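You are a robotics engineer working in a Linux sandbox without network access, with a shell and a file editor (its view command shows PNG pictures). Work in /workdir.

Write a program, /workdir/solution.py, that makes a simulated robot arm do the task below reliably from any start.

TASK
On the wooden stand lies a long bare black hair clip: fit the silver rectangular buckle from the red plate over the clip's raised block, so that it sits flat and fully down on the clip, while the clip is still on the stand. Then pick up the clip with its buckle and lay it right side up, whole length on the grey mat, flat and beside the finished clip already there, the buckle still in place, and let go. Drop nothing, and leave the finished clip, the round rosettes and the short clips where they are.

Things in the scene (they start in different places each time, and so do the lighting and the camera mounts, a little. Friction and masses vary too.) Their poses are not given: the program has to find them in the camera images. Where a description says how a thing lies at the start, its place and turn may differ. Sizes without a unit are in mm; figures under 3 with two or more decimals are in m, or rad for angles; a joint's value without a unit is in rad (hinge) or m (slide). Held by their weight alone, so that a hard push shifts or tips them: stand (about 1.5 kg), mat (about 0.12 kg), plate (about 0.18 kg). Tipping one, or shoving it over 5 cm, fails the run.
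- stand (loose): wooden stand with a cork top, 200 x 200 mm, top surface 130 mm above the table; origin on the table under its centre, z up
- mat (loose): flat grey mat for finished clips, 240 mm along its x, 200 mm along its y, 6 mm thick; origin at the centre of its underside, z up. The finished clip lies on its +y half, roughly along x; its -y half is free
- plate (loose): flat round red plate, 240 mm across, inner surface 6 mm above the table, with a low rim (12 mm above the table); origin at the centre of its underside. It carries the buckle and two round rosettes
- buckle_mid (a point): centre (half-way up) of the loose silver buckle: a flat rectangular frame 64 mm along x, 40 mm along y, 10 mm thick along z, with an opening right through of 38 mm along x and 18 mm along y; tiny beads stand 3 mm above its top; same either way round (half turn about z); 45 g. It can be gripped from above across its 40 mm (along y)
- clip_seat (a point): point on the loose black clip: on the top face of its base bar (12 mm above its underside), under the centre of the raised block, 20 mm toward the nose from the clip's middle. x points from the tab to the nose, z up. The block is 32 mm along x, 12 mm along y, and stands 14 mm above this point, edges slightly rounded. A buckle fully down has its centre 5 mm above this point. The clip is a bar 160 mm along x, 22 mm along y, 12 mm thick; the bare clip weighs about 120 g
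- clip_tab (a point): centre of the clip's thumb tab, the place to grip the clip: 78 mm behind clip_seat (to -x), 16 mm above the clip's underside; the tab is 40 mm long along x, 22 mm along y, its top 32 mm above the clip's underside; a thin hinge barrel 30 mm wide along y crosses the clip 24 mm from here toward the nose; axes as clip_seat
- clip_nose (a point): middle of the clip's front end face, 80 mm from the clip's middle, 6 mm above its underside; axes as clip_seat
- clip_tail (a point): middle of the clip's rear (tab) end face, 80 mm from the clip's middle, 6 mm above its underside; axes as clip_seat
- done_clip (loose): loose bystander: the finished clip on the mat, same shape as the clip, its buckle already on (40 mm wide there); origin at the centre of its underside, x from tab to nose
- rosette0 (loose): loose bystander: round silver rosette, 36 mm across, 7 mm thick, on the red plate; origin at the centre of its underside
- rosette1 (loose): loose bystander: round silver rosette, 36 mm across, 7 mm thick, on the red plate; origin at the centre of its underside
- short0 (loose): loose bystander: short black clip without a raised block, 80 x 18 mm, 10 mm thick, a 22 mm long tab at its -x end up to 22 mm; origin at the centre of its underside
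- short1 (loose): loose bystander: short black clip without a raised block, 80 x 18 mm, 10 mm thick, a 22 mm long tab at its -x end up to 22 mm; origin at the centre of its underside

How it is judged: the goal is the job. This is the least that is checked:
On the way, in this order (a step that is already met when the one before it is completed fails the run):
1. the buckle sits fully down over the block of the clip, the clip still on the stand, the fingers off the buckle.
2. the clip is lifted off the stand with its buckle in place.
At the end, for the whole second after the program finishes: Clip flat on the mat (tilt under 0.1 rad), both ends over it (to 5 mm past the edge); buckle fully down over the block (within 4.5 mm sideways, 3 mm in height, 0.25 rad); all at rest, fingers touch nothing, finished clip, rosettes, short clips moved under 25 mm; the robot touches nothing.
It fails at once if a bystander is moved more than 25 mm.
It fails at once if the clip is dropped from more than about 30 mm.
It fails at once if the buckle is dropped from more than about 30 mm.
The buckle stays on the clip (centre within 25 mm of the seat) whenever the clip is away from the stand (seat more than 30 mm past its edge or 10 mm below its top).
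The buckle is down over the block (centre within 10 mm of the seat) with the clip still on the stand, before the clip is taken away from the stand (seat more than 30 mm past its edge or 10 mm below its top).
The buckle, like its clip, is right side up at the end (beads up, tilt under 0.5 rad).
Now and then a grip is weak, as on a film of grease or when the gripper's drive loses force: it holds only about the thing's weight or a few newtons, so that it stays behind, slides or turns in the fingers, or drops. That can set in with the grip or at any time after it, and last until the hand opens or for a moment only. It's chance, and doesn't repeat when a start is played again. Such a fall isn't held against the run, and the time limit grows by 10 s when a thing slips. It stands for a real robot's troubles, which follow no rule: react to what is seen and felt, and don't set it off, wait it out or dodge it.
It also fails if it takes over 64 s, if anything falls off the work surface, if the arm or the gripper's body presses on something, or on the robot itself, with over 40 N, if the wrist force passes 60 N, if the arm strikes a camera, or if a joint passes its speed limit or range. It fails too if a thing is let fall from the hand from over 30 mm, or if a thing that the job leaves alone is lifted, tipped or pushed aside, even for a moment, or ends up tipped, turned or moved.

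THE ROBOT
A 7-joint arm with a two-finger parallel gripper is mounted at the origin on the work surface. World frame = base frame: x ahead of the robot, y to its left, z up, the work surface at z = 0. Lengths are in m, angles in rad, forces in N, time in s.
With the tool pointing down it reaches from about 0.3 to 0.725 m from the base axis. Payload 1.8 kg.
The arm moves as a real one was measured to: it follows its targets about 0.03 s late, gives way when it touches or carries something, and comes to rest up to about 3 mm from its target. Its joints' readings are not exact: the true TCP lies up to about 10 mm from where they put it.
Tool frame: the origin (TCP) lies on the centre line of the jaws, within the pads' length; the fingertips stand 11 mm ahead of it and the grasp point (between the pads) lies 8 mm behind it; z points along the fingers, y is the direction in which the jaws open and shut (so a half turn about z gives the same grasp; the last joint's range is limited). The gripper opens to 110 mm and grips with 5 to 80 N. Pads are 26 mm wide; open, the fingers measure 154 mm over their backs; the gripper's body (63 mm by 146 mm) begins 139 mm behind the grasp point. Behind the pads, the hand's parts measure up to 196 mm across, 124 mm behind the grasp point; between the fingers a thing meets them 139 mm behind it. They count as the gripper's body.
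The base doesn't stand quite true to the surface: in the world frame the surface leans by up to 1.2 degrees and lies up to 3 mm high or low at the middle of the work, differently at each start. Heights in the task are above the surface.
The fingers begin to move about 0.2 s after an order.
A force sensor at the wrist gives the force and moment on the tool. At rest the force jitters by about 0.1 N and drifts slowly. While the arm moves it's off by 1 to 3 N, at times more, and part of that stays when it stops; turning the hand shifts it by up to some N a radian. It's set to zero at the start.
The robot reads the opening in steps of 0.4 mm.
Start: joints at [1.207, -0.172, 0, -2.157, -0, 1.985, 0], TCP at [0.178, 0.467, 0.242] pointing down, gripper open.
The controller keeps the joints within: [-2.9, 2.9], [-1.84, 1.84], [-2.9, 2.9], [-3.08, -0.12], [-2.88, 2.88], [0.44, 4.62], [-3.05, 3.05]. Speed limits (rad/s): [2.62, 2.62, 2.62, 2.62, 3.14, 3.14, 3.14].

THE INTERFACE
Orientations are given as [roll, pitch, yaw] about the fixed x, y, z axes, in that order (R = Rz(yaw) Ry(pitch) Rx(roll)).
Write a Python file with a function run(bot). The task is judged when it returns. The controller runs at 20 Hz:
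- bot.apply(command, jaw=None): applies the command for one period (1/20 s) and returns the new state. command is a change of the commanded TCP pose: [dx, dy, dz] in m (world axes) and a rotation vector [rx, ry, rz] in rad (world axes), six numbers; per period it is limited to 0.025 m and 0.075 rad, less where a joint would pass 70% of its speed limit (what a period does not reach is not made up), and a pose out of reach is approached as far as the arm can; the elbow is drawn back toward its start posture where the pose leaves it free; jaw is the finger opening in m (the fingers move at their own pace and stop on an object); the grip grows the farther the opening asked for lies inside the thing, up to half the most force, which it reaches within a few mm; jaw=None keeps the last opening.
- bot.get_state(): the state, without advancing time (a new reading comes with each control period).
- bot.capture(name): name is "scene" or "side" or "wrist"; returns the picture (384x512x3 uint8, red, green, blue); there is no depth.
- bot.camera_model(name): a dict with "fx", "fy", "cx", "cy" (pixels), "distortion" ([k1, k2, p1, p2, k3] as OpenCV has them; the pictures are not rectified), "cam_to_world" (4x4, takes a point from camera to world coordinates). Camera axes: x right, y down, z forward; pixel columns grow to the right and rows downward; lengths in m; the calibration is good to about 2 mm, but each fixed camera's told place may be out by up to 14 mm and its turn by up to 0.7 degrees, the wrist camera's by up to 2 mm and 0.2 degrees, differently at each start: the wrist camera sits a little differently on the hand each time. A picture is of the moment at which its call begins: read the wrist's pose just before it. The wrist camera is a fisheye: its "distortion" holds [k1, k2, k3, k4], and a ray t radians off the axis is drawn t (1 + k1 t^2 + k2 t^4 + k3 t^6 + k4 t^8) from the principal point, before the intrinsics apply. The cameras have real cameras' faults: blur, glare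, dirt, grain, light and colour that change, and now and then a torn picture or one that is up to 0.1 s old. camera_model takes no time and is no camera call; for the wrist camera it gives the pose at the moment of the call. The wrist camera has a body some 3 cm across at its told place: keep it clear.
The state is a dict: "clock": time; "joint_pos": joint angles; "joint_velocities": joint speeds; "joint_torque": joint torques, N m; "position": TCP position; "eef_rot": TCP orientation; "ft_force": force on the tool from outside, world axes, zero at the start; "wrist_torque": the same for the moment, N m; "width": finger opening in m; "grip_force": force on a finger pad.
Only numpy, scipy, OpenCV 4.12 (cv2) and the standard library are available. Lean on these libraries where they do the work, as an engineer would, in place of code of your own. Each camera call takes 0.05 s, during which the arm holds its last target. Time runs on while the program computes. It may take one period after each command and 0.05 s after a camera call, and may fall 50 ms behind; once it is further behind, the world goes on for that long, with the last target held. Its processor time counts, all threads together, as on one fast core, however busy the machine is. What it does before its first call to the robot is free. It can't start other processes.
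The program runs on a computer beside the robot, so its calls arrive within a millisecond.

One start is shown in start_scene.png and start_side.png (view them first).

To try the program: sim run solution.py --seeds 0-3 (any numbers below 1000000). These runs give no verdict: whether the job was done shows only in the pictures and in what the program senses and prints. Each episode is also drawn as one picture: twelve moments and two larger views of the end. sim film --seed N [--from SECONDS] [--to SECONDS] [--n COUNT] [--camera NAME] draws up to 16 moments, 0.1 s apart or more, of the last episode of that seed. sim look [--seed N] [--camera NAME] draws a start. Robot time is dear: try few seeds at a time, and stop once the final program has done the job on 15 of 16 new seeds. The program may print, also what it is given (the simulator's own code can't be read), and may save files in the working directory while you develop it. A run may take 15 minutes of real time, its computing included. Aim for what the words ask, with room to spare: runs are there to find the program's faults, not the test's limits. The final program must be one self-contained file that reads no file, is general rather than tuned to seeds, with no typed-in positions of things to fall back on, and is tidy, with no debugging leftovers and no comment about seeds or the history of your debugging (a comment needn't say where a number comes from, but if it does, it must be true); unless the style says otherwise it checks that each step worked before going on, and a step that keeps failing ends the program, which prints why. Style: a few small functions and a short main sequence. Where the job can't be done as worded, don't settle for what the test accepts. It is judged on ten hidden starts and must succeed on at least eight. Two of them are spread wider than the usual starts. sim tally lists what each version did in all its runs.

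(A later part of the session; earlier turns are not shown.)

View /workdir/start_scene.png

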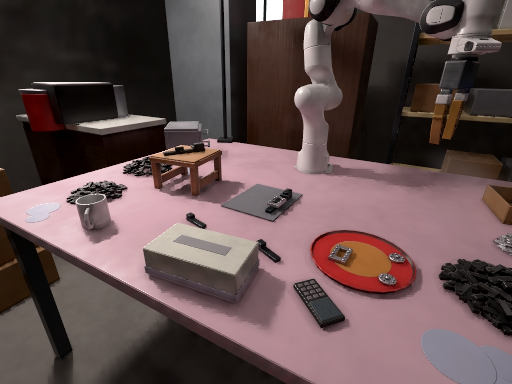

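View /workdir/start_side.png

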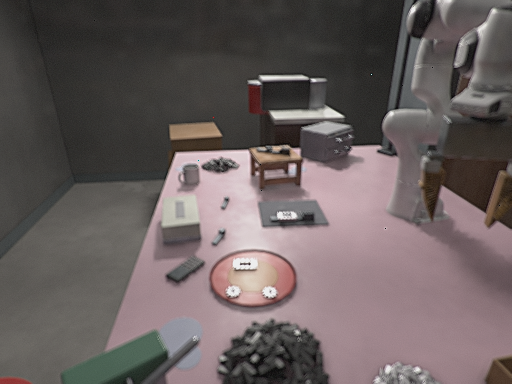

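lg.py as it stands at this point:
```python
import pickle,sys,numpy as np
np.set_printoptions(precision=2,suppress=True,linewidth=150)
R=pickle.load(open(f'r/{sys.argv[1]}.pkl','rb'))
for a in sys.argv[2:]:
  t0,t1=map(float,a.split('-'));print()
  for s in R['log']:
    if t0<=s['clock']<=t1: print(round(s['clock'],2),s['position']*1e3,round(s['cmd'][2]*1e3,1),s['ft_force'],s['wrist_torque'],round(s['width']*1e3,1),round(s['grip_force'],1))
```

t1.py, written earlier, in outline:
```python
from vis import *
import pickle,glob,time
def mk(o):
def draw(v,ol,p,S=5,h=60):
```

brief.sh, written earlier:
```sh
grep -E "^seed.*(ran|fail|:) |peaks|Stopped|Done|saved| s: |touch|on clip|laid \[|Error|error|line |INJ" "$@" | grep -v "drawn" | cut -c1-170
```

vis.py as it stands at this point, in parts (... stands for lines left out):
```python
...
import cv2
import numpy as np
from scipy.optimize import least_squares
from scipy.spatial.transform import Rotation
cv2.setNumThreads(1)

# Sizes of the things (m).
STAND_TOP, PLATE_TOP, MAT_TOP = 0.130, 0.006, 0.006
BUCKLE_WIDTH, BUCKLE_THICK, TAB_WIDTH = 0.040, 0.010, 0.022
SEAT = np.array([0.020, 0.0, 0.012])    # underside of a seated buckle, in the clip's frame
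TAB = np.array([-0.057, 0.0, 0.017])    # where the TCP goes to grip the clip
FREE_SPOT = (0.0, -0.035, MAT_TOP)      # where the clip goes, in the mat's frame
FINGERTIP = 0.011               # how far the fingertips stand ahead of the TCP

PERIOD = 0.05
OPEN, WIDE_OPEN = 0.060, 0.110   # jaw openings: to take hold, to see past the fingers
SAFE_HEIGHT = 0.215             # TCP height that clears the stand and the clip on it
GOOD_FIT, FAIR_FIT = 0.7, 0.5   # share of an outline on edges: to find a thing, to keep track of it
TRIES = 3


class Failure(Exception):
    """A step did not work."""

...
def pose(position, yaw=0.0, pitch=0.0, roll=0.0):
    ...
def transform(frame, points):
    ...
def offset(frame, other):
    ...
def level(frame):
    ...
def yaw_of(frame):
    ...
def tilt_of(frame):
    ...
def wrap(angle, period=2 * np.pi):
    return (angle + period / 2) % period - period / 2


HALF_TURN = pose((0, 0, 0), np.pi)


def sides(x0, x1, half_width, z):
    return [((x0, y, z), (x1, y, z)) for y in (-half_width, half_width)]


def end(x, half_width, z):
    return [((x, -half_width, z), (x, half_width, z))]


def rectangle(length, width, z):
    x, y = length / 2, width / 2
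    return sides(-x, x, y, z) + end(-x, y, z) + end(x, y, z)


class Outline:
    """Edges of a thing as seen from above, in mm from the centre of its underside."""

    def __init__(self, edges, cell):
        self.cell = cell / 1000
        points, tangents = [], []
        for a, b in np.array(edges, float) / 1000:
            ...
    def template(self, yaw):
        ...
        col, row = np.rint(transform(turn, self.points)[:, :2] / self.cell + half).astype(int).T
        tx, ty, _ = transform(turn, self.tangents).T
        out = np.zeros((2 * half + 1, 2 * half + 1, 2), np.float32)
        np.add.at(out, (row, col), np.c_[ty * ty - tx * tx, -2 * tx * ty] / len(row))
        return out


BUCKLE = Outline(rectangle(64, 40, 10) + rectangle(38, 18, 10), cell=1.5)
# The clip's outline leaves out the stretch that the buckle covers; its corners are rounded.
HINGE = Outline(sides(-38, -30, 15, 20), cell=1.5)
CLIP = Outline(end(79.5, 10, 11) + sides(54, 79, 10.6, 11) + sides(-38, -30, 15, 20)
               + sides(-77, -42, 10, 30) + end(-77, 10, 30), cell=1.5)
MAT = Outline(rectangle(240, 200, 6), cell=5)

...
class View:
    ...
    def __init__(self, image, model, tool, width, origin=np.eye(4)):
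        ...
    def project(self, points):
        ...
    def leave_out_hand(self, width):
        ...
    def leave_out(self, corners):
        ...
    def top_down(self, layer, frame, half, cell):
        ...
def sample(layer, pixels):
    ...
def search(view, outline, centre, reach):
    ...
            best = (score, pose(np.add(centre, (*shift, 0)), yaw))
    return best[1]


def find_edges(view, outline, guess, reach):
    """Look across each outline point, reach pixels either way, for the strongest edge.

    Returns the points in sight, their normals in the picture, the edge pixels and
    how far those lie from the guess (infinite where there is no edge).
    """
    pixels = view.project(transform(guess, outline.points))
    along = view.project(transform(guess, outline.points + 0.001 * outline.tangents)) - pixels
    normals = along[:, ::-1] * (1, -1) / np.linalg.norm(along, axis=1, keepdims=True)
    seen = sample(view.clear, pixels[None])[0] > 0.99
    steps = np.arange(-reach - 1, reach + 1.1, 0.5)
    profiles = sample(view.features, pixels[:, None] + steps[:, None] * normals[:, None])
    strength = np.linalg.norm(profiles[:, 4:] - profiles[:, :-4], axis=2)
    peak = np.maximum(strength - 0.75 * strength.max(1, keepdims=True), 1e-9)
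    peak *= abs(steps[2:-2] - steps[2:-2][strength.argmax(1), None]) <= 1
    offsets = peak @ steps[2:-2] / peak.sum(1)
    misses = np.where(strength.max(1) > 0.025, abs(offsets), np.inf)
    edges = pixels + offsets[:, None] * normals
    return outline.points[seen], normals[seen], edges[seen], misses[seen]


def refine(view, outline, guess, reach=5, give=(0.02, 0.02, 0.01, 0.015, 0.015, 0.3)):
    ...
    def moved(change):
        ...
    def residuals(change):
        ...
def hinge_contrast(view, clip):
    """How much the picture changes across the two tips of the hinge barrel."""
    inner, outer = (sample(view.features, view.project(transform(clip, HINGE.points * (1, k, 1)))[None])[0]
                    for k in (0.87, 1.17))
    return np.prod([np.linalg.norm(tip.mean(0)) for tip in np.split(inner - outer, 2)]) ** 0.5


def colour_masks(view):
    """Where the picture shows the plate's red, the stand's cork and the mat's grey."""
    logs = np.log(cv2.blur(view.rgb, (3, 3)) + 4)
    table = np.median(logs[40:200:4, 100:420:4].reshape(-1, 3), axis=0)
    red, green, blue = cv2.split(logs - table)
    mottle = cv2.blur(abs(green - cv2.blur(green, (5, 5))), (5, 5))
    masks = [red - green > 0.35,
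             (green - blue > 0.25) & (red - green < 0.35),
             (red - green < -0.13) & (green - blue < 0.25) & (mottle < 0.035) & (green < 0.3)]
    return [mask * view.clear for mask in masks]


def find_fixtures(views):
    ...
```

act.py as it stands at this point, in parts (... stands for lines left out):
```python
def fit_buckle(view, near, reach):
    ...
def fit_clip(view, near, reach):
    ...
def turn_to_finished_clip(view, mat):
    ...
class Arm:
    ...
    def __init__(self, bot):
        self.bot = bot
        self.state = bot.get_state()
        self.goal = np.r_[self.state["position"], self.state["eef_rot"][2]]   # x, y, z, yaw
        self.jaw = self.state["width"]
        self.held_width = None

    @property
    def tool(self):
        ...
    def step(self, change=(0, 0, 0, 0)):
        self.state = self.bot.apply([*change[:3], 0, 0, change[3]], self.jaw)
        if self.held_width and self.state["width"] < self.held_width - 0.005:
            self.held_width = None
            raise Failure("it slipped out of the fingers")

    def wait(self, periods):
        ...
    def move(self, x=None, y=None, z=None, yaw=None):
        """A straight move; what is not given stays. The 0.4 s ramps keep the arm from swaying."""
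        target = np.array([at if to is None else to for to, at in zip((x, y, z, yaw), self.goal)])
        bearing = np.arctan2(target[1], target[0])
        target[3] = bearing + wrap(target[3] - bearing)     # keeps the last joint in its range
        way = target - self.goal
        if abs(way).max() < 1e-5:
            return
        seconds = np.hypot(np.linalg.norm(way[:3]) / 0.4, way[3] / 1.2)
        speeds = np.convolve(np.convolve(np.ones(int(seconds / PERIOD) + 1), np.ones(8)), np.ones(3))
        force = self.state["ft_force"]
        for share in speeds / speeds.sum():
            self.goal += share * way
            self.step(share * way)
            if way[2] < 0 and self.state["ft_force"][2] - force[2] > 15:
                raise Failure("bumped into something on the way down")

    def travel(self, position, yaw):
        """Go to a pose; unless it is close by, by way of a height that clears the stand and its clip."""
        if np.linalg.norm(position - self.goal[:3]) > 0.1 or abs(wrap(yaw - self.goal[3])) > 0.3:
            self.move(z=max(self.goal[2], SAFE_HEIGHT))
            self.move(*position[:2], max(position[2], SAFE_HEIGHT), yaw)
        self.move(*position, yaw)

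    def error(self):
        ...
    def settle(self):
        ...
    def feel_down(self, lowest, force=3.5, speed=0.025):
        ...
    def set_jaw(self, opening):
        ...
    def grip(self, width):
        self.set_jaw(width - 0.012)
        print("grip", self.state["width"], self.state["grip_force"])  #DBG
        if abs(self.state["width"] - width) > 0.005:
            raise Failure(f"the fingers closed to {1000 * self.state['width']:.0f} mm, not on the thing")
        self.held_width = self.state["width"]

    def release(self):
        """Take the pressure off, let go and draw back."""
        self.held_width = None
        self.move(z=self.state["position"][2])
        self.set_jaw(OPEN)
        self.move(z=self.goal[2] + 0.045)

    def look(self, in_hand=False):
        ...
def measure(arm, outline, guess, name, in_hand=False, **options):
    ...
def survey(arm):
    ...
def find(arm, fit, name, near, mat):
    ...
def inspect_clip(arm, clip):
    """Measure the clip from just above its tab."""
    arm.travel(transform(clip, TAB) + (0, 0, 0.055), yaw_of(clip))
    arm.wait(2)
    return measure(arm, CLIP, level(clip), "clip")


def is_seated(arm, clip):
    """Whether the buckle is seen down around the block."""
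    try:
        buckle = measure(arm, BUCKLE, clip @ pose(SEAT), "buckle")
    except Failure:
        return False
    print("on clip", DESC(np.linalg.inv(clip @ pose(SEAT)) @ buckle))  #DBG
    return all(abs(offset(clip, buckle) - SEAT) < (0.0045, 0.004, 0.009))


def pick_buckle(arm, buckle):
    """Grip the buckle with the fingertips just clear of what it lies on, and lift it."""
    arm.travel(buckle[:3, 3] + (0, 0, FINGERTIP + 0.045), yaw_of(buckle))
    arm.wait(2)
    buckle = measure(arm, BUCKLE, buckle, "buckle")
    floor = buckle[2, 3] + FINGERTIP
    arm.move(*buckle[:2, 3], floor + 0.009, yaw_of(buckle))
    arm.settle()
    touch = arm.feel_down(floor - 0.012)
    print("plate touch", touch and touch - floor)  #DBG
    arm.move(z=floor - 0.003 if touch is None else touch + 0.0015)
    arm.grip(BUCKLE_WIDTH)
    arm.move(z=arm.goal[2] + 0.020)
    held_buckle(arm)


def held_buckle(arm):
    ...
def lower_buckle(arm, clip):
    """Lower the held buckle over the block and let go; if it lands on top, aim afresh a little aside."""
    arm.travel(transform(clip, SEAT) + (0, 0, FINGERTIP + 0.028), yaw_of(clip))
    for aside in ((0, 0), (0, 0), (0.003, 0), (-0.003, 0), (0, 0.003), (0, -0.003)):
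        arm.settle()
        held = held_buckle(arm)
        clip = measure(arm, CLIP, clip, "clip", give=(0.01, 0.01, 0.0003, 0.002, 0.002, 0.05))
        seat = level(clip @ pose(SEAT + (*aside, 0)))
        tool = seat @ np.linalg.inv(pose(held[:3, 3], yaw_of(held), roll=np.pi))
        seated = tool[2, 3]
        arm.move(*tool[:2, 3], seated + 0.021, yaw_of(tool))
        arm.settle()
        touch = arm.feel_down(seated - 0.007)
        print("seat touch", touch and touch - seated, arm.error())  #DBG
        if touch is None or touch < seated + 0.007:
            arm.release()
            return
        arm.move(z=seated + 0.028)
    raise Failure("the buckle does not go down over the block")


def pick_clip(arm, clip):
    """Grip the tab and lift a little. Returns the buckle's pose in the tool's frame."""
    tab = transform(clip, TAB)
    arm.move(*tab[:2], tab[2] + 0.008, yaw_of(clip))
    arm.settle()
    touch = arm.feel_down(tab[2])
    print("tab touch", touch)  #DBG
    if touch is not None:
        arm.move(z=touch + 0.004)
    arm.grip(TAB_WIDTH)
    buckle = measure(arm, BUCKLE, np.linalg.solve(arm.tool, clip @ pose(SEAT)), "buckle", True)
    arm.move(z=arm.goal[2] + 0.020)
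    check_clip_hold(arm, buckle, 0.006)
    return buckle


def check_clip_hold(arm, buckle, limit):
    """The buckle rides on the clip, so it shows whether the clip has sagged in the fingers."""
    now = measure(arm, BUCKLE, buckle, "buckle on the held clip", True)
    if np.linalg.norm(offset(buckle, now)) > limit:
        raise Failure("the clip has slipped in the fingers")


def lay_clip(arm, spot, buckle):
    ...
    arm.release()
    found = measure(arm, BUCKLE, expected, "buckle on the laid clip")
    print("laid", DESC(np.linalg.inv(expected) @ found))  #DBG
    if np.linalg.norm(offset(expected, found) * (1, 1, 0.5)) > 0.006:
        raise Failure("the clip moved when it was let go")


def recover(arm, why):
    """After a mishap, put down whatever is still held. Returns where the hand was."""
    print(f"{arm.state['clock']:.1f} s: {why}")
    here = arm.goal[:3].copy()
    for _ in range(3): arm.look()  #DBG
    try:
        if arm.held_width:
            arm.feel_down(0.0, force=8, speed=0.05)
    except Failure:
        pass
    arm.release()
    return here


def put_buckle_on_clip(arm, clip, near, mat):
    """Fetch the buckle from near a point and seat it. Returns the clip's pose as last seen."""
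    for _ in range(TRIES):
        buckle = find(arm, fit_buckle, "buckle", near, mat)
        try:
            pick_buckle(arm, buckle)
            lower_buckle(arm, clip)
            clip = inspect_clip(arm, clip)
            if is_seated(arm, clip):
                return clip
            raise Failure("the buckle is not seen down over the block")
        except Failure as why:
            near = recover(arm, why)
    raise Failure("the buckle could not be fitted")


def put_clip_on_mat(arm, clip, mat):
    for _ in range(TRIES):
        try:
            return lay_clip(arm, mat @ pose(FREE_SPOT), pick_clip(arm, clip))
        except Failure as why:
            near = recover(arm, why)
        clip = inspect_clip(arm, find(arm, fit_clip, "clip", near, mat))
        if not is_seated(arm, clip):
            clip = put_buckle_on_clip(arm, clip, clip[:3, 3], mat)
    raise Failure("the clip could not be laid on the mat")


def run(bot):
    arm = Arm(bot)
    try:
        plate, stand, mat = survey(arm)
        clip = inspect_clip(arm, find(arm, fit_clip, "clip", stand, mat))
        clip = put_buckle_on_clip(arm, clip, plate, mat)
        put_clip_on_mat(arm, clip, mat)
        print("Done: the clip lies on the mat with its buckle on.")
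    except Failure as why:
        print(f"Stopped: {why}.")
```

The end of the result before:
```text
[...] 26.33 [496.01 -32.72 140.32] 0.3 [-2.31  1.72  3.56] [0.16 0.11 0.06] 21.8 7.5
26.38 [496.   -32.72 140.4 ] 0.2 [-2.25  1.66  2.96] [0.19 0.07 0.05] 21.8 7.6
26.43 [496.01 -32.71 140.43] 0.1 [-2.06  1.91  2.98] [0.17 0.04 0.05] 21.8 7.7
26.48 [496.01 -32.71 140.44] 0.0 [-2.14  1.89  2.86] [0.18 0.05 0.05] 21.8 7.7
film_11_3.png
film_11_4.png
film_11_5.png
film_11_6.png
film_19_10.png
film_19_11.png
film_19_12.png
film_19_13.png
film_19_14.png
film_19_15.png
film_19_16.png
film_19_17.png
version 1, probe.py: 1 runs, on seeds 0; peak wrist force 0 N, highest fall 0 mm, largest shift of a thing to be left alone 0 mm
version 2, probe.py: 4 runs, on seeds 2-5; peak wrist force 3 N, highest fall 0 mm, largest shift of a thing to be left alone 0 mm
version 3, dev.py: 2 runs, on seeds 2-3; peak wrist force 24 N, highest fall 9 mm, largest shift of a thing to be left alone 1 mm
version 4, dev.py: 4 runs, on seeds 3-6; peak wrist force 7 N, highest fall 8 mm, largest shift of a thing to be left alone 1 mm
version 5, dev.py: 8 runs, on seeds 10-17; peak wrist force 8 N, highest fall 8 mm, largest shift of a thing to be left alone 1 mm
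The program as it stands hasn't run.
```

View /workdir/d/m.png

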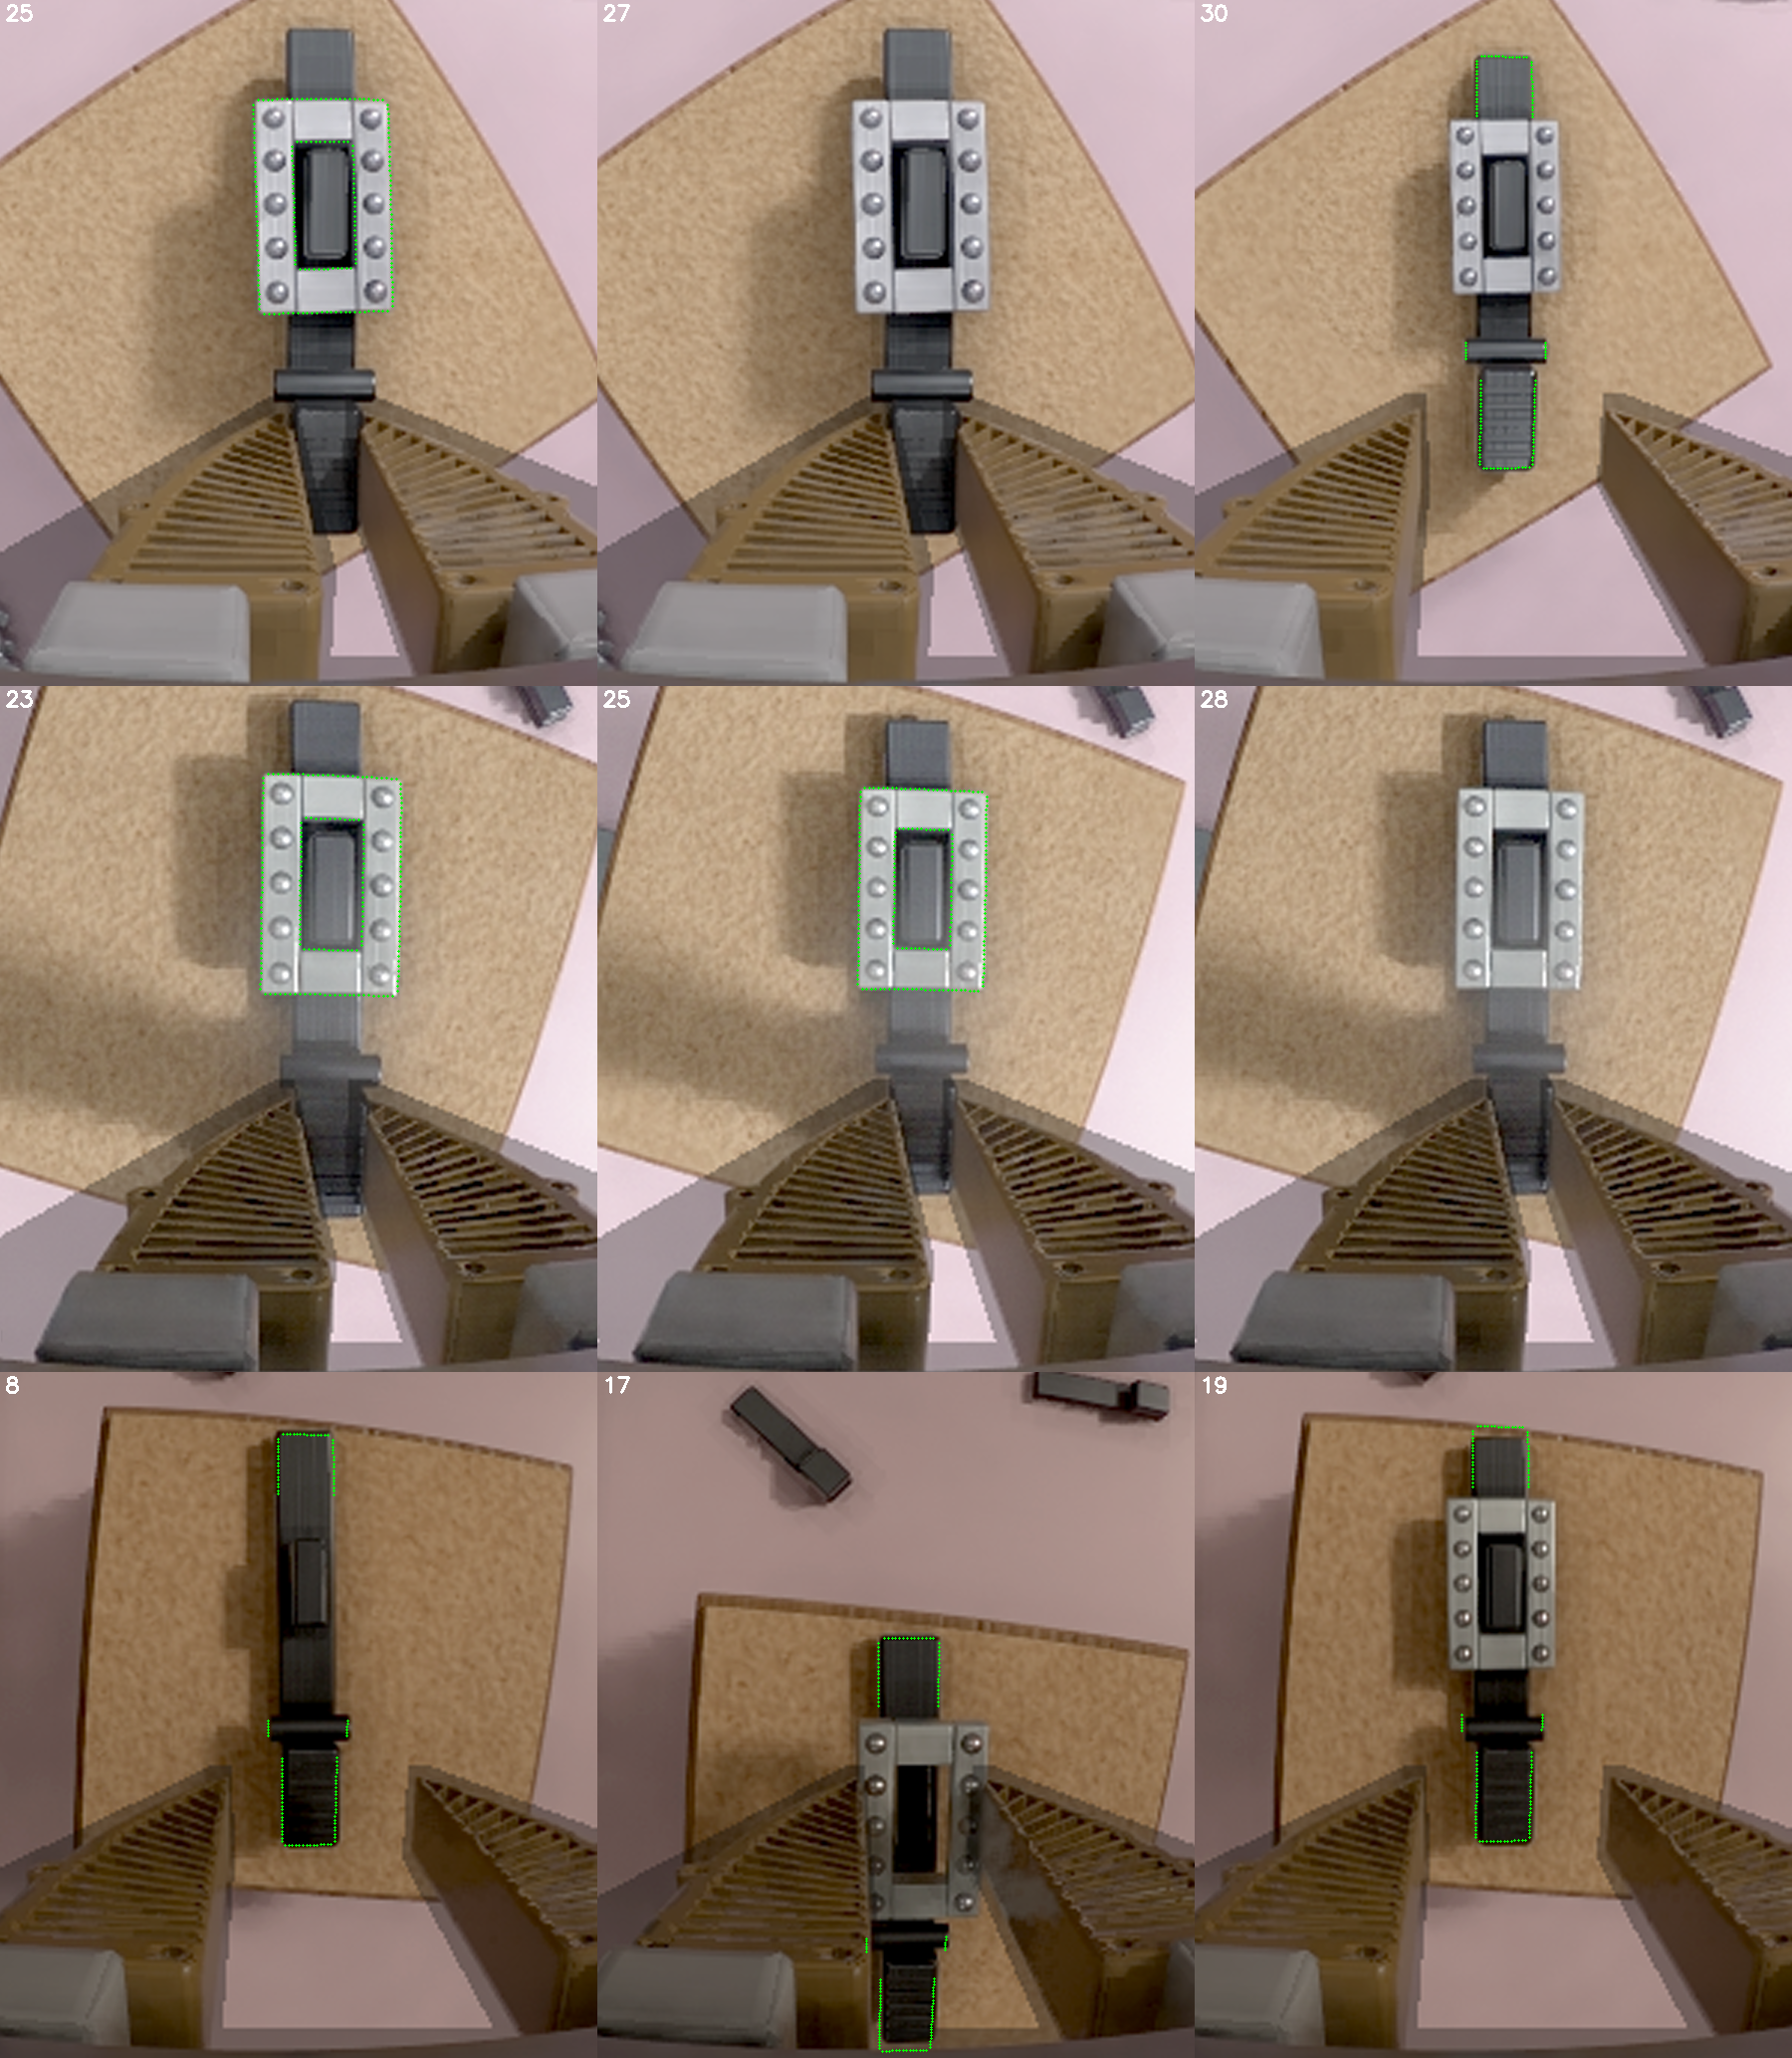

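```bash
cd /workdir; python3 lg.py 21996601 27.7-29.8; python3 lg.py 21986093 20.7-21.9; cat > t4.py <<'E'
from t1 import *
ims=[]
for f in ('21996601','21986093','22022736','21866103','21864866','21992674'):
    R=pickle.load(open(f'r/{f}.pkl','rb')); n,k,o,p,q=[x for x in R['fits'] if x[0]=='buckle'][1]; v=mk(R['shots'][k])
    ims.append(v.top_down(255*(v.rgb/255)**.6,p@pose((0,0,.011)),350,.0001)[100:600,:,::-1].astype(np.uint8))
cv2.imwrite('d/m.png',np.vstack([np.hstack(ims[:2]),np.hstack(ims[2:4]),np.hstack(ims[4:])]))
E
python3 t4.py
```

View /workdir/d/m.png

```text

27.71 [374.02 393.87 155.34] 0.0 [3.37 1.2  0.26] [-0.04  0.03 -0.06] 20.0 40.7
27.76 [374.05 393.88 155.37] 0.0 [3.23 1.46 0.02] [ 0.02  0.06 -0.06] 19.6 40.0
27.91 [374.08 393.89 155.4 ] 0.8 [ 3.14  1.3  -0.79] [ 0.02  0.04 -0.05] 20.3 24.7
27.96 [374.23 394.01 155.67] 1.7 [ 3.08  1.08 -1.62] [-0.02  0.04 -0.06] 20.7 19.9
28.01 [374.55 394.29 156.64] 2.5 [ 3.08  1.19 -1.85] [ 0.02 -0.01 -0.04] 20.7 19.4
28.06 [374.84 394.49 158.75] 2.5 [ 3.44  1.07 -2.04] [ 0.01 -0.03 -0.04] 20.7 19.3
28.11 [374.97 394.56 161.86] 2.5 [ 3.47  0.63 -2.02] [ 0.01 -0.05 -0.04] 20.7 19.3
28.16 [374.98 394.49 165.41] 2.5 [ 3.41  0.86 -0.08] [ 0.02 -0.06 -0.03] 20.7 19.3
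28.21 [374.87 394.35 168.71] 2.5 [ 2.86  1.17 -0.43] [ 0.06  0.03 -0.03] 19.6 40.0
28.26 [374.69 394.2  171.41] 2.5 [ 3.46  1.58 -0.66] [ 0.06  0.06 -0.03] 19.6 40.0
28.31 [374.58 394.12 173.49] 1.7 [ 3.33  1.74 -1.2 ] [ 0.05  0.06 -0.03] 19.6 40.0
28.36 [374.57 394.11 174.87] 0.8 [ 3.31  1.31 -1.22] [ 0.08  0.04 -0.03] 19.6 40.0
28.66 [374.44 393.84 175.17] 0.0 [ 3.34  1.46 -1.53] [ 0.07  0.06 -0.04] 19.6 40.0
28.71 [374.45 393.85 175.19] 0.0 [ 3.47  1.53 -1.55] [ 0.07  0.05 -0.02] 19.6 40.0
28.76 [374.44 393.84 175.17] 0.0 [ 3.36  1.38 -1.47] [ 0.07  0.02 -0.04] 19.6 40.0
28.81 [374.3  393.68 174.92] -2.5 [ 3.83  1.62 -0.68] [ 0.1  -0.01 -0.03] 19.6 40.0
28.86 [373.8  393.19 173.7 ] -2.5 [ 3.45  1.13 -0.28] [ 0.04  0.04 -0.02] 19.6 40.0
28.91 [373.39 392.84 171.27] -2.5 [3.44 0.73 0.09] [ 0.04  0.07 -0.04] 19.6 40.0
28.96 [373.33 392.91 167.99] -2.5 [ 3.21  1.11 -0.96] [ 0.04  0.05 -0.04] 19.6 40.0
29.01 [373.54 393.24 164.45] -2.5 [ 3.31  1.11 -0.81] [-0.08  0.05 -0.05] 19.6 40.0
29.06 [373.8  393.73 161.58] -2.5 [ 2.87  1.18 -0.39] [-0.14  0.07 -0.08] 19.6 40.0
29.11 [373.93 394.2  159.65] -2.5 [2.73 1.13 1.23] [-0.19  0.08 -0.11] 19.6 40.0
29.16 [373.88 394.44 158.53] -0.5 [2.49 1.38 1.35] [-0.24  0.09 -0.14] 19.6 40.0
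29.21 [373.83 394.44 158.21] -0.5 [1.75 1.01 2.32] [-0.26  0.15 -0.12] 19.6 40.0
29.26 [373.9  394.46 158.22] -0.5 [1.96 1.52 2.6 ] [-0.18  0.11 -0.12] 19.6 40.0
29.31 [374.04 394.45 158.22] -0.5 [1.97 1.51 2.6 ] [-0.16  0.08 -0.11] 19.6 40.0
29.36 [374.11 394.47 158.14] -0.5 [2.15 1.73 2.77] [-0.1   0.06 -0.09] 19.6 40.0
29.41 [374.14 394.46 157.91] -0.5 [2.26 1.89 2.88] [-0.07  0.05 -0.09] 19.6 40.0
29.46 [374.08 394.44 157.49] -0.5 [2.43 1.95 2.62] [-0.07  0.02 -0.07] 19.6 40.0
29.51 [374.03 394.46 157.  ] -0.5 [2.26 2.17 3.1 ] [-0.06  0.05 -0.06] 19.6 40.0
29.56 [373.99 394.47 156.48] -0.5 [2.01 2.14 3.19] [-0.06  0.06 -0.09] 19.6 40.0
29.61 [373.98 394.5  156.02] -0.5 [1.98 2.04 3.55] [-0.07  0.13 -0.1 ] 19.6 40.0
29.66 [373.97 394.53 155.85] -0.5 [0.92 1.25 5.44] [-0.35  0.35 -0.11] 19.6 40.0
29.71 [374.03 394.49 155.85] -0.5 [1.05 1.82 5.42] [-0.08  0.35 -0.08] 19.6 40.0
29.76 [374.   394.49 155.81] -0.5 [0.99 1.63 6.3 ] [-0.16  0.38 -0.08] 19.6 40.0

20.73 [502.73 362.17 170.6 ] -1.3 [ 2.91  2.29 -0.36] [ 0.04 -0.05 -0.1 ] 38.1 9.3
20.78 [502.69 362.14 169.38] -1.3 [ 2.59  2.37 -0.53] [ 0.04 -0.06 -0.1 ] 38.1 9.3
20.83 [502.65 362.18 168.  ] -1.3 [ 2.43  3.17 -0.55] [ 0.05 -0.04 -0.07] 38.1 9.3
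20.88 [502.69 362.22 166.6 ] -1.3 [ 2.82  2.82 -0.63] [ 0.04 -0.04 -0.09] 38.1 9.3
20.93 [502.74 362.27 165.24] -1.3 [ 3.04  3.27 -0.59] [ 0.05 -0.04 -0.09] 38.1 9.3
20.98 [502.8  362.29 163.96] -1.3 [ 3.36  2.81 -0.71] [ 0.06 -0.05 -0.09] 38.1 9.3
21.03 [502.83 362.28 162.75] -1.3 [ 3.03  2.54 -0.74] [ 0.06 -0.07 -0.09] 38.1 9.3
21.08 [502.83 362.24 161.57] -1.3 [ 3.19  2.83 -0.8 ] [ 0.05 -0.04 -0.08] 38.1 9.3
21.13 [502.8  362.26 160.4 ] -1.3 [ 2.88  2.55 -0.13] [ 0.03 -0.04 -0.09] 38.1 9.3
21.18 [502.87 362.23 159.4 ] -1.3 [3.01 2.54 0.78] [-0.06  0.   -0.08] 38.5 9.3
21.23 [502.95 362.22 158.64] -1.3 [3.04 2.64 1.02] [-0.03 -0.   -0.07] 38.5 9.3
21.28 [502.98 362.19 157.81] -1.3 [3.23 2.6  0.82] [-0.02 -0.03 -0.08] 38.5 9.3
21.33 [502.96 362.22 156.74] -1.3 [3.2  2.77 0.89] [-0.02 -0.03 -0.07] 38.5 9.3
21.38 [503.06 362.27 156.05] 0.1 [1.35 1.7  5.12] [-0.25  0.39 -0.09] 35.6 40.1
21.43 [503.16 362.39 156.22] 0.2 [2.7  2.38 2.98] [-0.1   0.04 -0.1 ] 35.6 40.0
21.48 [503.18 362.38 156.22] 0.4 [2.53 2.36 2.86] [-0.15  0.1  -0.09] 35.6 40.0
21.53 [503.2  362.4  156.23] 0.4 [2.43 2.2  2.46] [-0.13  0.11 -0.08] 35.6 40.0
21.58 [503.22 362.45 156.26] 0.4 [2.57 2.26 1.73] [-0.12  0.06 -0.08] 35.6 40.0
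21.63 [503.25 362.49 156.3 ] 0.4 [2.63 2.52 1.08] [-0.1   0.04 -0.09] 35.6 40.0
21.68 [503.28 362.52 156.34] 0.4 [2.86 2.58 0.64] [-0.04  0.01 -0.08] 35.6 40.0
21.73 [503.31 362.57 156.37] 0.4 [ 2.83  2.62 -0.04] [ 0.01 -0.03 -0.09] 35.6 40.0
21.78 [503.29 362.65 156.39] 0.2 [ 2.85  2.65 -0.47] [ 0.02 -0.05 -0.08] 35.6 40.0
21.83 [503.27 362.69 156.39] 0.1 [ 2.96  2.7  -0.49] [ 0.03 -0.03 -0.07] 35.6 40.0
21.88 [503.26 362.77 156.43] 0.0 [ 2.9   2.86 -0.43] [ 0.05 -0.04 -0.09] 35.6 40.0
```

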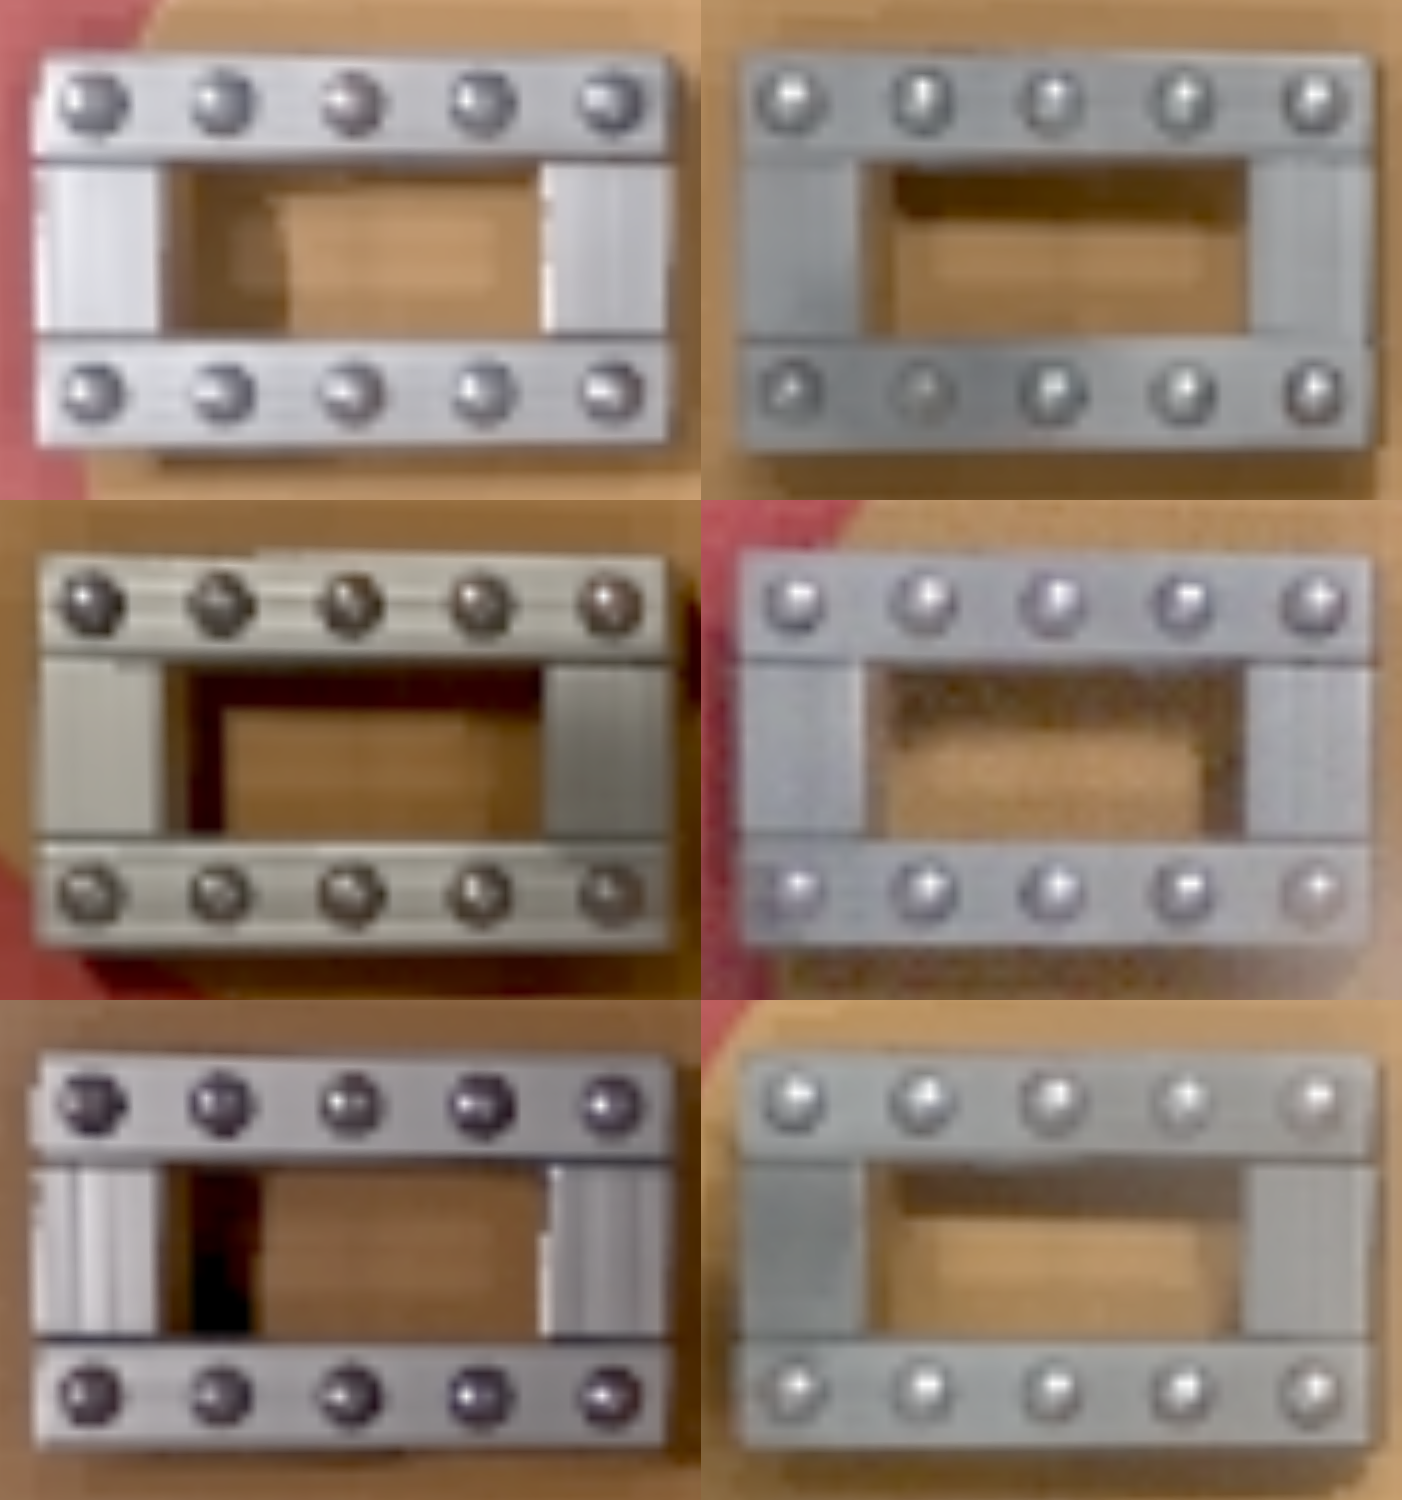

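```bash
cd /workdir; cp vis.py vis_old.py; python3 - <<'E'
s=open('vis.py').read()
a=s.index("def sides(x0"); b=s.index("def rectangle")
s=s[:a]+'''def sides(x0, x1, y, z):
    return [((x0, -y, z), (x1, -y, z)), ((x1, y, z), (x0, y, z))]


def end(x, y, z):
    return [((x, -y * np.sign(x), z), (x, y * np.sign(x), z))]


def hole(edges):
    return [(b, a) for a, b in edges]


'''+s[b:]
s=s.replace('''"""Edges of a thing as seen from above, in mm from the centre of its underside."""''','''"""A thing's edges seen from above, anticlockwise, in mm from the centre of its underside."""''')
s=s.replace("+ rectangle(38, 18, 10)","+ hole(rectangle(38, 18, 10))")
s=s.replace("along[:, ::-1] * (1, -1)","along[:, ::-1] * (-1, 1)")
s=s.replace("    strength = np.linalg.norm(profiles[:, 4:] - profiles[:, :-4], axis=2)\n","""    # The things are grey or black, so the colour can only get warmer going outward.
    strength = np.linalg.norm(np.maximum(profiles[:, 4:] - profiles[:, :-4], (0, 0, -np.inf)), axis=2)
""")
s=s.replace("their normals in","their outward normals in")
s=s.replace("def colour_masks(view):",'''def bead_contrast(view, buckle):
    """How strongly the brightness repeats along the buckle's two rows of five beads."""
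    rows = [(x, y, 0.011) for y in (-0.0145, 0.0145) for x in np.arange(-32, 33) / 1000]
    beads = sample(np.log(view.rgb.sum(2) + 20), view.project(transform(buckle, rows))[None])
    return np.median(beads.reshape(10, 13)[:, 2:-2], axis=0).std()


def colour_masks(view):''')
open('vis.py','w').write(s)
E
cat > t5.py <<'E'
from t1 import *
import vis_old as O, collections
np.random.seed(0)
st=collections.defaultdict(list)
for f in sorted(glob.glob('r/2[12][089]*.pkl')):
    R=pickle.load(open(f,'rb'))
    ev=[(round(s['clock'],2),round(s['grip_force'],1)) for s in R['log'] if s['jaw']<0.03 and s['width']>s['jaw']+.005 and 1<s['grip_force']<30]
    if len(ev)>2: print(f,ev[0],ev[-1],len(ev),[round(s['clock'],2) for a,s in zip(R['log'],R['log'][1:]) if s['grip_force']>30 and a['grip_force']<5])
    for n,k,o,p,q in R['fits']:
        if o=='M': continue
        v=mk(R['shots'][k]); g=p@pose(np.random.randn(3)*.001)
        if n=='clip' and R['shots'][k][3]['width']<.045: kw=dict(give=(0.01, 0.01, 0.0003, 0.002, 0.002, 0.05)); n='hover'
        else: kw={}
        p1,q1=refine(v,{'B':BUCKLE,'C':CLIP}[o],g,**kw)
        st[n].append(np.r_[q,q1,offset(p,p1)*1e3])
        if n=='buckle': st['bead'].append([bead_contrast(v,p1),bead_contrast(v,p1@pose((0,0.034,-0.012)))])
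        if np.abs(offset(p,p1)*(1,1,.3)).max()>.0012: print(f,k,n,desc(p),desc(p1),round(q,2),round(q1,2))
for n,a in st.items():
    a=np.array(a); print(n,len(a),'mean',a.mean(0).round(2),'min',a.min(0).round(3),'max',a.max(0).round(3))
E
python3 t5.py
```

```text
r/21986093.pkl (14.93, 16.9) (21.33, 9.3) 123 [14.73, 25.73]
r/21992674.pkl (24.38, 16.4) (26.43, 7.7) 37 [13.48, 24.18, 32.19]
r/21996601.pkl (17.06, 16.5) (28.16, 19.3) 126 [16.16, 27.71, 37.17]
r/22022736.pkl 7 clip [512.6 -39.1 142.5   0.1  -0.1   2.9] [509.6 -39.9 134.5  -0.1  -0.2   3. ] 0.87 0.87
r/22022736.pkl 9 clip [512.5 -39.4 140.9   0.1  -0.2   2.8] [509.6 -40.1 133.    0.   -0.2   2.9] 0.92 0.96
r/22022736.pkl 19 clip [512.8 -39.  142.6  -0.1  -0.1   3. ] [509.6 -40.  134.   -0.4  -0.1   3. ] 0.92 0.92
r/22022736.pkl 20 clip [512.9 -38.9 142.6  -0.   -0.3   3. ] [509.6 -39.8 134.   -0.3  -0.3   3.1] 0.94 0.94
clip rough 14 mean [ 0.95  0.94 -0.01  0.02  0.02] min [ 0.82   0.803 -0.122 -0.047 -0.313] max [0.992 0.992 0.029 0.081 0.421]
clip 53 mean [ 0.93  0.93 -0.24 -0.04 -0.63] min [ 0.787  0.787 -3.386 -0.837 -8.606] max [1.    1.    0.052 0.111 0.187]
buckle rough 12 mean [ 0.99  0.99 -0.03  0.04  0.72] min [ 0.954  0.954 -0.187 -0.003  0.089] max [1.    1.    0.115 0.178 1.227]
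buckle 80 mean [ 0.97  0.97  0.01 -0.    0.01] min [ 0.866  0.861 -0.112 -0.054 -0.345] max [1.    1.    0.204 0.048 0.462]
bead 80 mean [0.24 0.02] min [0.157 0.003] max [0.482 0.104]
held buckle 48 mean [0.91 0.94 0.06 0.05 0.28] min [ 0.721  0.8   -0.47  -0.115 -1.015] max [1.    1.    0.499 0.554 1.479]
hover 25 mean [ 0.94  0.94 -0.   -0.   -0.09] min [ 0.802  0.837 -0.088 -0.229 -1.888] max [1.    1.    0.139 0.229 1.941]
buckle on the held clip 81 mean [ 0.85  0.84  0.01 -0.02 -0.12] min [ 0.523  0.481 -0.162 -0.203 -1.054] max [1.    1.    0.082 0.115 1.428]
buckle on the laid clip 22 mean [ 0.94  0.92  0.01  0.01 -0.13] min [ 0.889  0.81  -0.026 -0.049 -0.898] max [1.    0.981 0.037 0.053 0.131]
```

```bash
cd /workdir; python3 - <<'E'
s=open('vis.py').read()
s=s.replace("SAFE_HEIGHT = 0.215             # TCP height that clears the stand and the clip on it\n","CLEARANCE = 0.056               # TCP height above a clip's underside that clears its tab\nFIRM_GRIP = 30.0                # N on a pad; a sound grip reads 40\n")
s=s.replace("FREE_SPOT =","TAB_TO_NOSE = 0.137\nFREE_SPOT =")
open('vis.py','w').write(s)
s=open('act.py').read()
s=s.replace('''        self.held_width = None

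    @property''','''        self.held_width = None
        self.safe_height = STAND_TOP + CLEARANCE + 0.03     # lowered once the stand is measured

    @property''')
s=s.replace("max(self.goal[2], SAFE_HEIGHT)","max(self.goal[2], self.safe_height)").replace("max(position[2], SAFE_HEIGHT)","max(position[2], self.safe_height)")
s=s.replace("abs(way).max() < 1e-5","abs(way).max() < 2e-4")
s=s.replace('''    def release(self):''','''    def lift(self):
        """Raise the held thing a little, to learn of a weak grip while it has not far to fall."""
        self.move(z=self.goal[2] + 0.020)
        if self.state["grip_force"] < FIRM_GRIP:
            raise Failure("the grip is weak")

    def release(self):''')
s=s.replace('''    arm.move(z=arm.goal[2] + 0.020)
''','''    arm.lift()
''')
s=s.replace('''    floor = buckle[2, 3] + FINGERTIP
''','''    if bead_contrast(arm.look(), buckle) < 0.05:
        raise Failure("the buckle lies upside down")
    floor = buckle[2, 3] + FINGERTIP
''')
s=s.replace("arm.travel(transform(clip, SEAT) + (0, 0, FINGERTIP + 0.028), yaw_of(clip))","arm.travel(transform(level(clip), (SEAT[0], 0, CLEARANCE)), yaw_of(clip))")
s=s.replace("arm.move(z=seated + 0.028)","arm.move(z=clip[2, 3] + CLEARANCE)")
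s=s.replace("arm.feel_down(seated - 0.007)","arm.feel_down(seated - 0.009)")
s=s.replace('''    check_clip_hold(arm, buckle, 0.006)
''','''    if has_sagged(arm, buckle, 0.006):
        raise Failure("the clip has slipped in the fingers")
''')
a=s.index("def check_clip_hold"); b=s.index("def recover")
s=s[:a]+'''def has_sagged(arm, buckle, limit):
    """The buckle rides on the held clip, so it shows whether that has moved in the fingers."""
    try:
        now = measure(arm, BUCKLE, buckle, "buckle on the held clip", True)
    except Failure:
        return True
    return np.linalg.norm(offset(buckle, now)) > limit


def lower_nose_first(arm, floor):
    """Feel for the mat with the nose of a drooping clip, then swing the tab down about it."""
    touch = arm.feel_down(floor + 0.018, force=2.5, speed=0.04)
    print("nose touch", touch and touch - floor)  #DBG
    if touch is None:
        return
    length = max(TAB_TO_NOSE, touch - floor)
    droop = np.arcsin((touch - floor) / length)
    ahead = np.array([np.cos(arm.goal[3]), np.sin(arm.goal[3])])
    nose = arm.goal[:2] + length * np.cos(droop) * ahead
    for angle in np.linspace(droop, 0.09, int(droop / 0.35) + 2)[1:]:
        arm.move(*(nose - length * np.cos(angle) * ahead), floor + length * np.sin(angle))


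def lay_clip(arm, spot, buckle):
    """Carry the clip to the spot, set it down and see that it lies there with its buckle."""
    x, y, floor = transform(spot, TAB)
    arm.move(z=max(arm.goal[2], arm.safe_height - 0.025))
    arm.move(x, y, arm.safe_height + 0.01, yaw_of(spot))
    if has_sagged(arm, buckle, 0.014):
        lower_nose_first(arm, floor)
    else:
        arm.move(z=floor + 0.018)
    touch = arm.feel_down(floor - 0.020, force=8)
    print("mat touch", touch and touch - floor)  #DBG
    expected = arm.tool @ buckle
    arm.release()
    found = measure(arm, BUCKLE, expected, "buckle on the laid clip")
    print("laid", DESC(np.linalg.inv(expected) @ found))  #DBG
    if any(abs(offset(spot, found) - SEAT) > 0.018) or any(abs(offset(expected, found)[:2]) > 0.005):
        raise Failure("the clip did not come to lie in its place")


'''+s[b:]
s=s.replace('''            near = recover(arm, why)
    raise Failure("the buckle could''','''            near = recover(arm, why)
        if np.linalg.norm((near - clip[:3, 3])[:2]) < 0.1:
            clip = locate_clip(arm, clip[:3, 3], mat)
            if is_seated(arm, clip):
                return clip
    raise Failure("the buckle could''')
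s=s.replace('inspect_clip(arm, find(arm, fit_clip, "clip", near, mat))','locate_clip(arm, near, mat)').replace('''inspect_clip(arm, find(arm, fit_clip, "clip", stand, mat))
''','''locate_clip(arm, stand, mat)
        arm.safe_height = clip[2, 3] + CLEARANCE
''')
s=s.replace('''def is_seated(''','''def locate_clip(arm, near, mat):
    return inspect_clip(arm, find(arm, fit_clip, "clip", near, mat))


def is_seated(''')
open('act.py','w').write(s)
E
cat > inj.py <<'E'

# fault injection: override the jaw order for a while, some periods after the n-th firm grip
_apply=Rec.apply
INJ=dict(n=0,t=None,held=False)
def apply(s,c,j=None):
    st=s.b.get_state()
    if j<0.03 and st['grip_force']>30 and not INJ['held']: INJ.update(held=True,n=INJ['n']+1,t=st['clock'])
    if j>0.05: INJ['held']=False
    for n,t0,t1,jaw in FAULTS:
        if INJ['held'] and INJ['n']==n and t0<=st['clock']-INJ['t']<t1:
            r=_apply(s,c,jaw); print('INJ',round(r['clock'],2),round(r['grip_force'],1)) if round((st['clock']-INJ['t']-t0)/.05)%4==0 else 0
            return r
    return _apply(s,c,j)
Rec.apply=apply
E
(cat vis.py act.py rec.py inj.py; echo "FAULTS=[(1,0.0,0.7,0.042),(3,1.3,1.6,0.0222)]") > dev_a.py; sim run dev_a.py --seeds 12-12 > o2.txt; bash brief.sh o2.txt
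```

```text
seed 12: ran (45.93 s, 5.33 s of it while the program computed)
  peaks (forces smoothed over 0.04 s; joint_speed as a share of its limit): {'wrist_N': 7.63, 'joint_speed': 0.35}
    plate touch -0.0028957620414492118
    INJ 13.94 40.0
    INJ 14.14 1.5
    INJ 14.34 0.0
    INJ 14.54 0.0
    14.5 s: the grip is weak
    plate touch -0.004239510094254904
    seat touch 0.00013242947015992823 [-0.      0.     -0.0016  0.0011]
    on clip [0.5, 1.1, 3.6, 0.0, -0.1, -0.2]
    tab touch None
    INJ 35.25 40.0
    INJ 35.45 7.5
    35.8 s: it slipped out of the fingers
    Stopped: the clip could not be found.
    saved r/22237519.pkl
```

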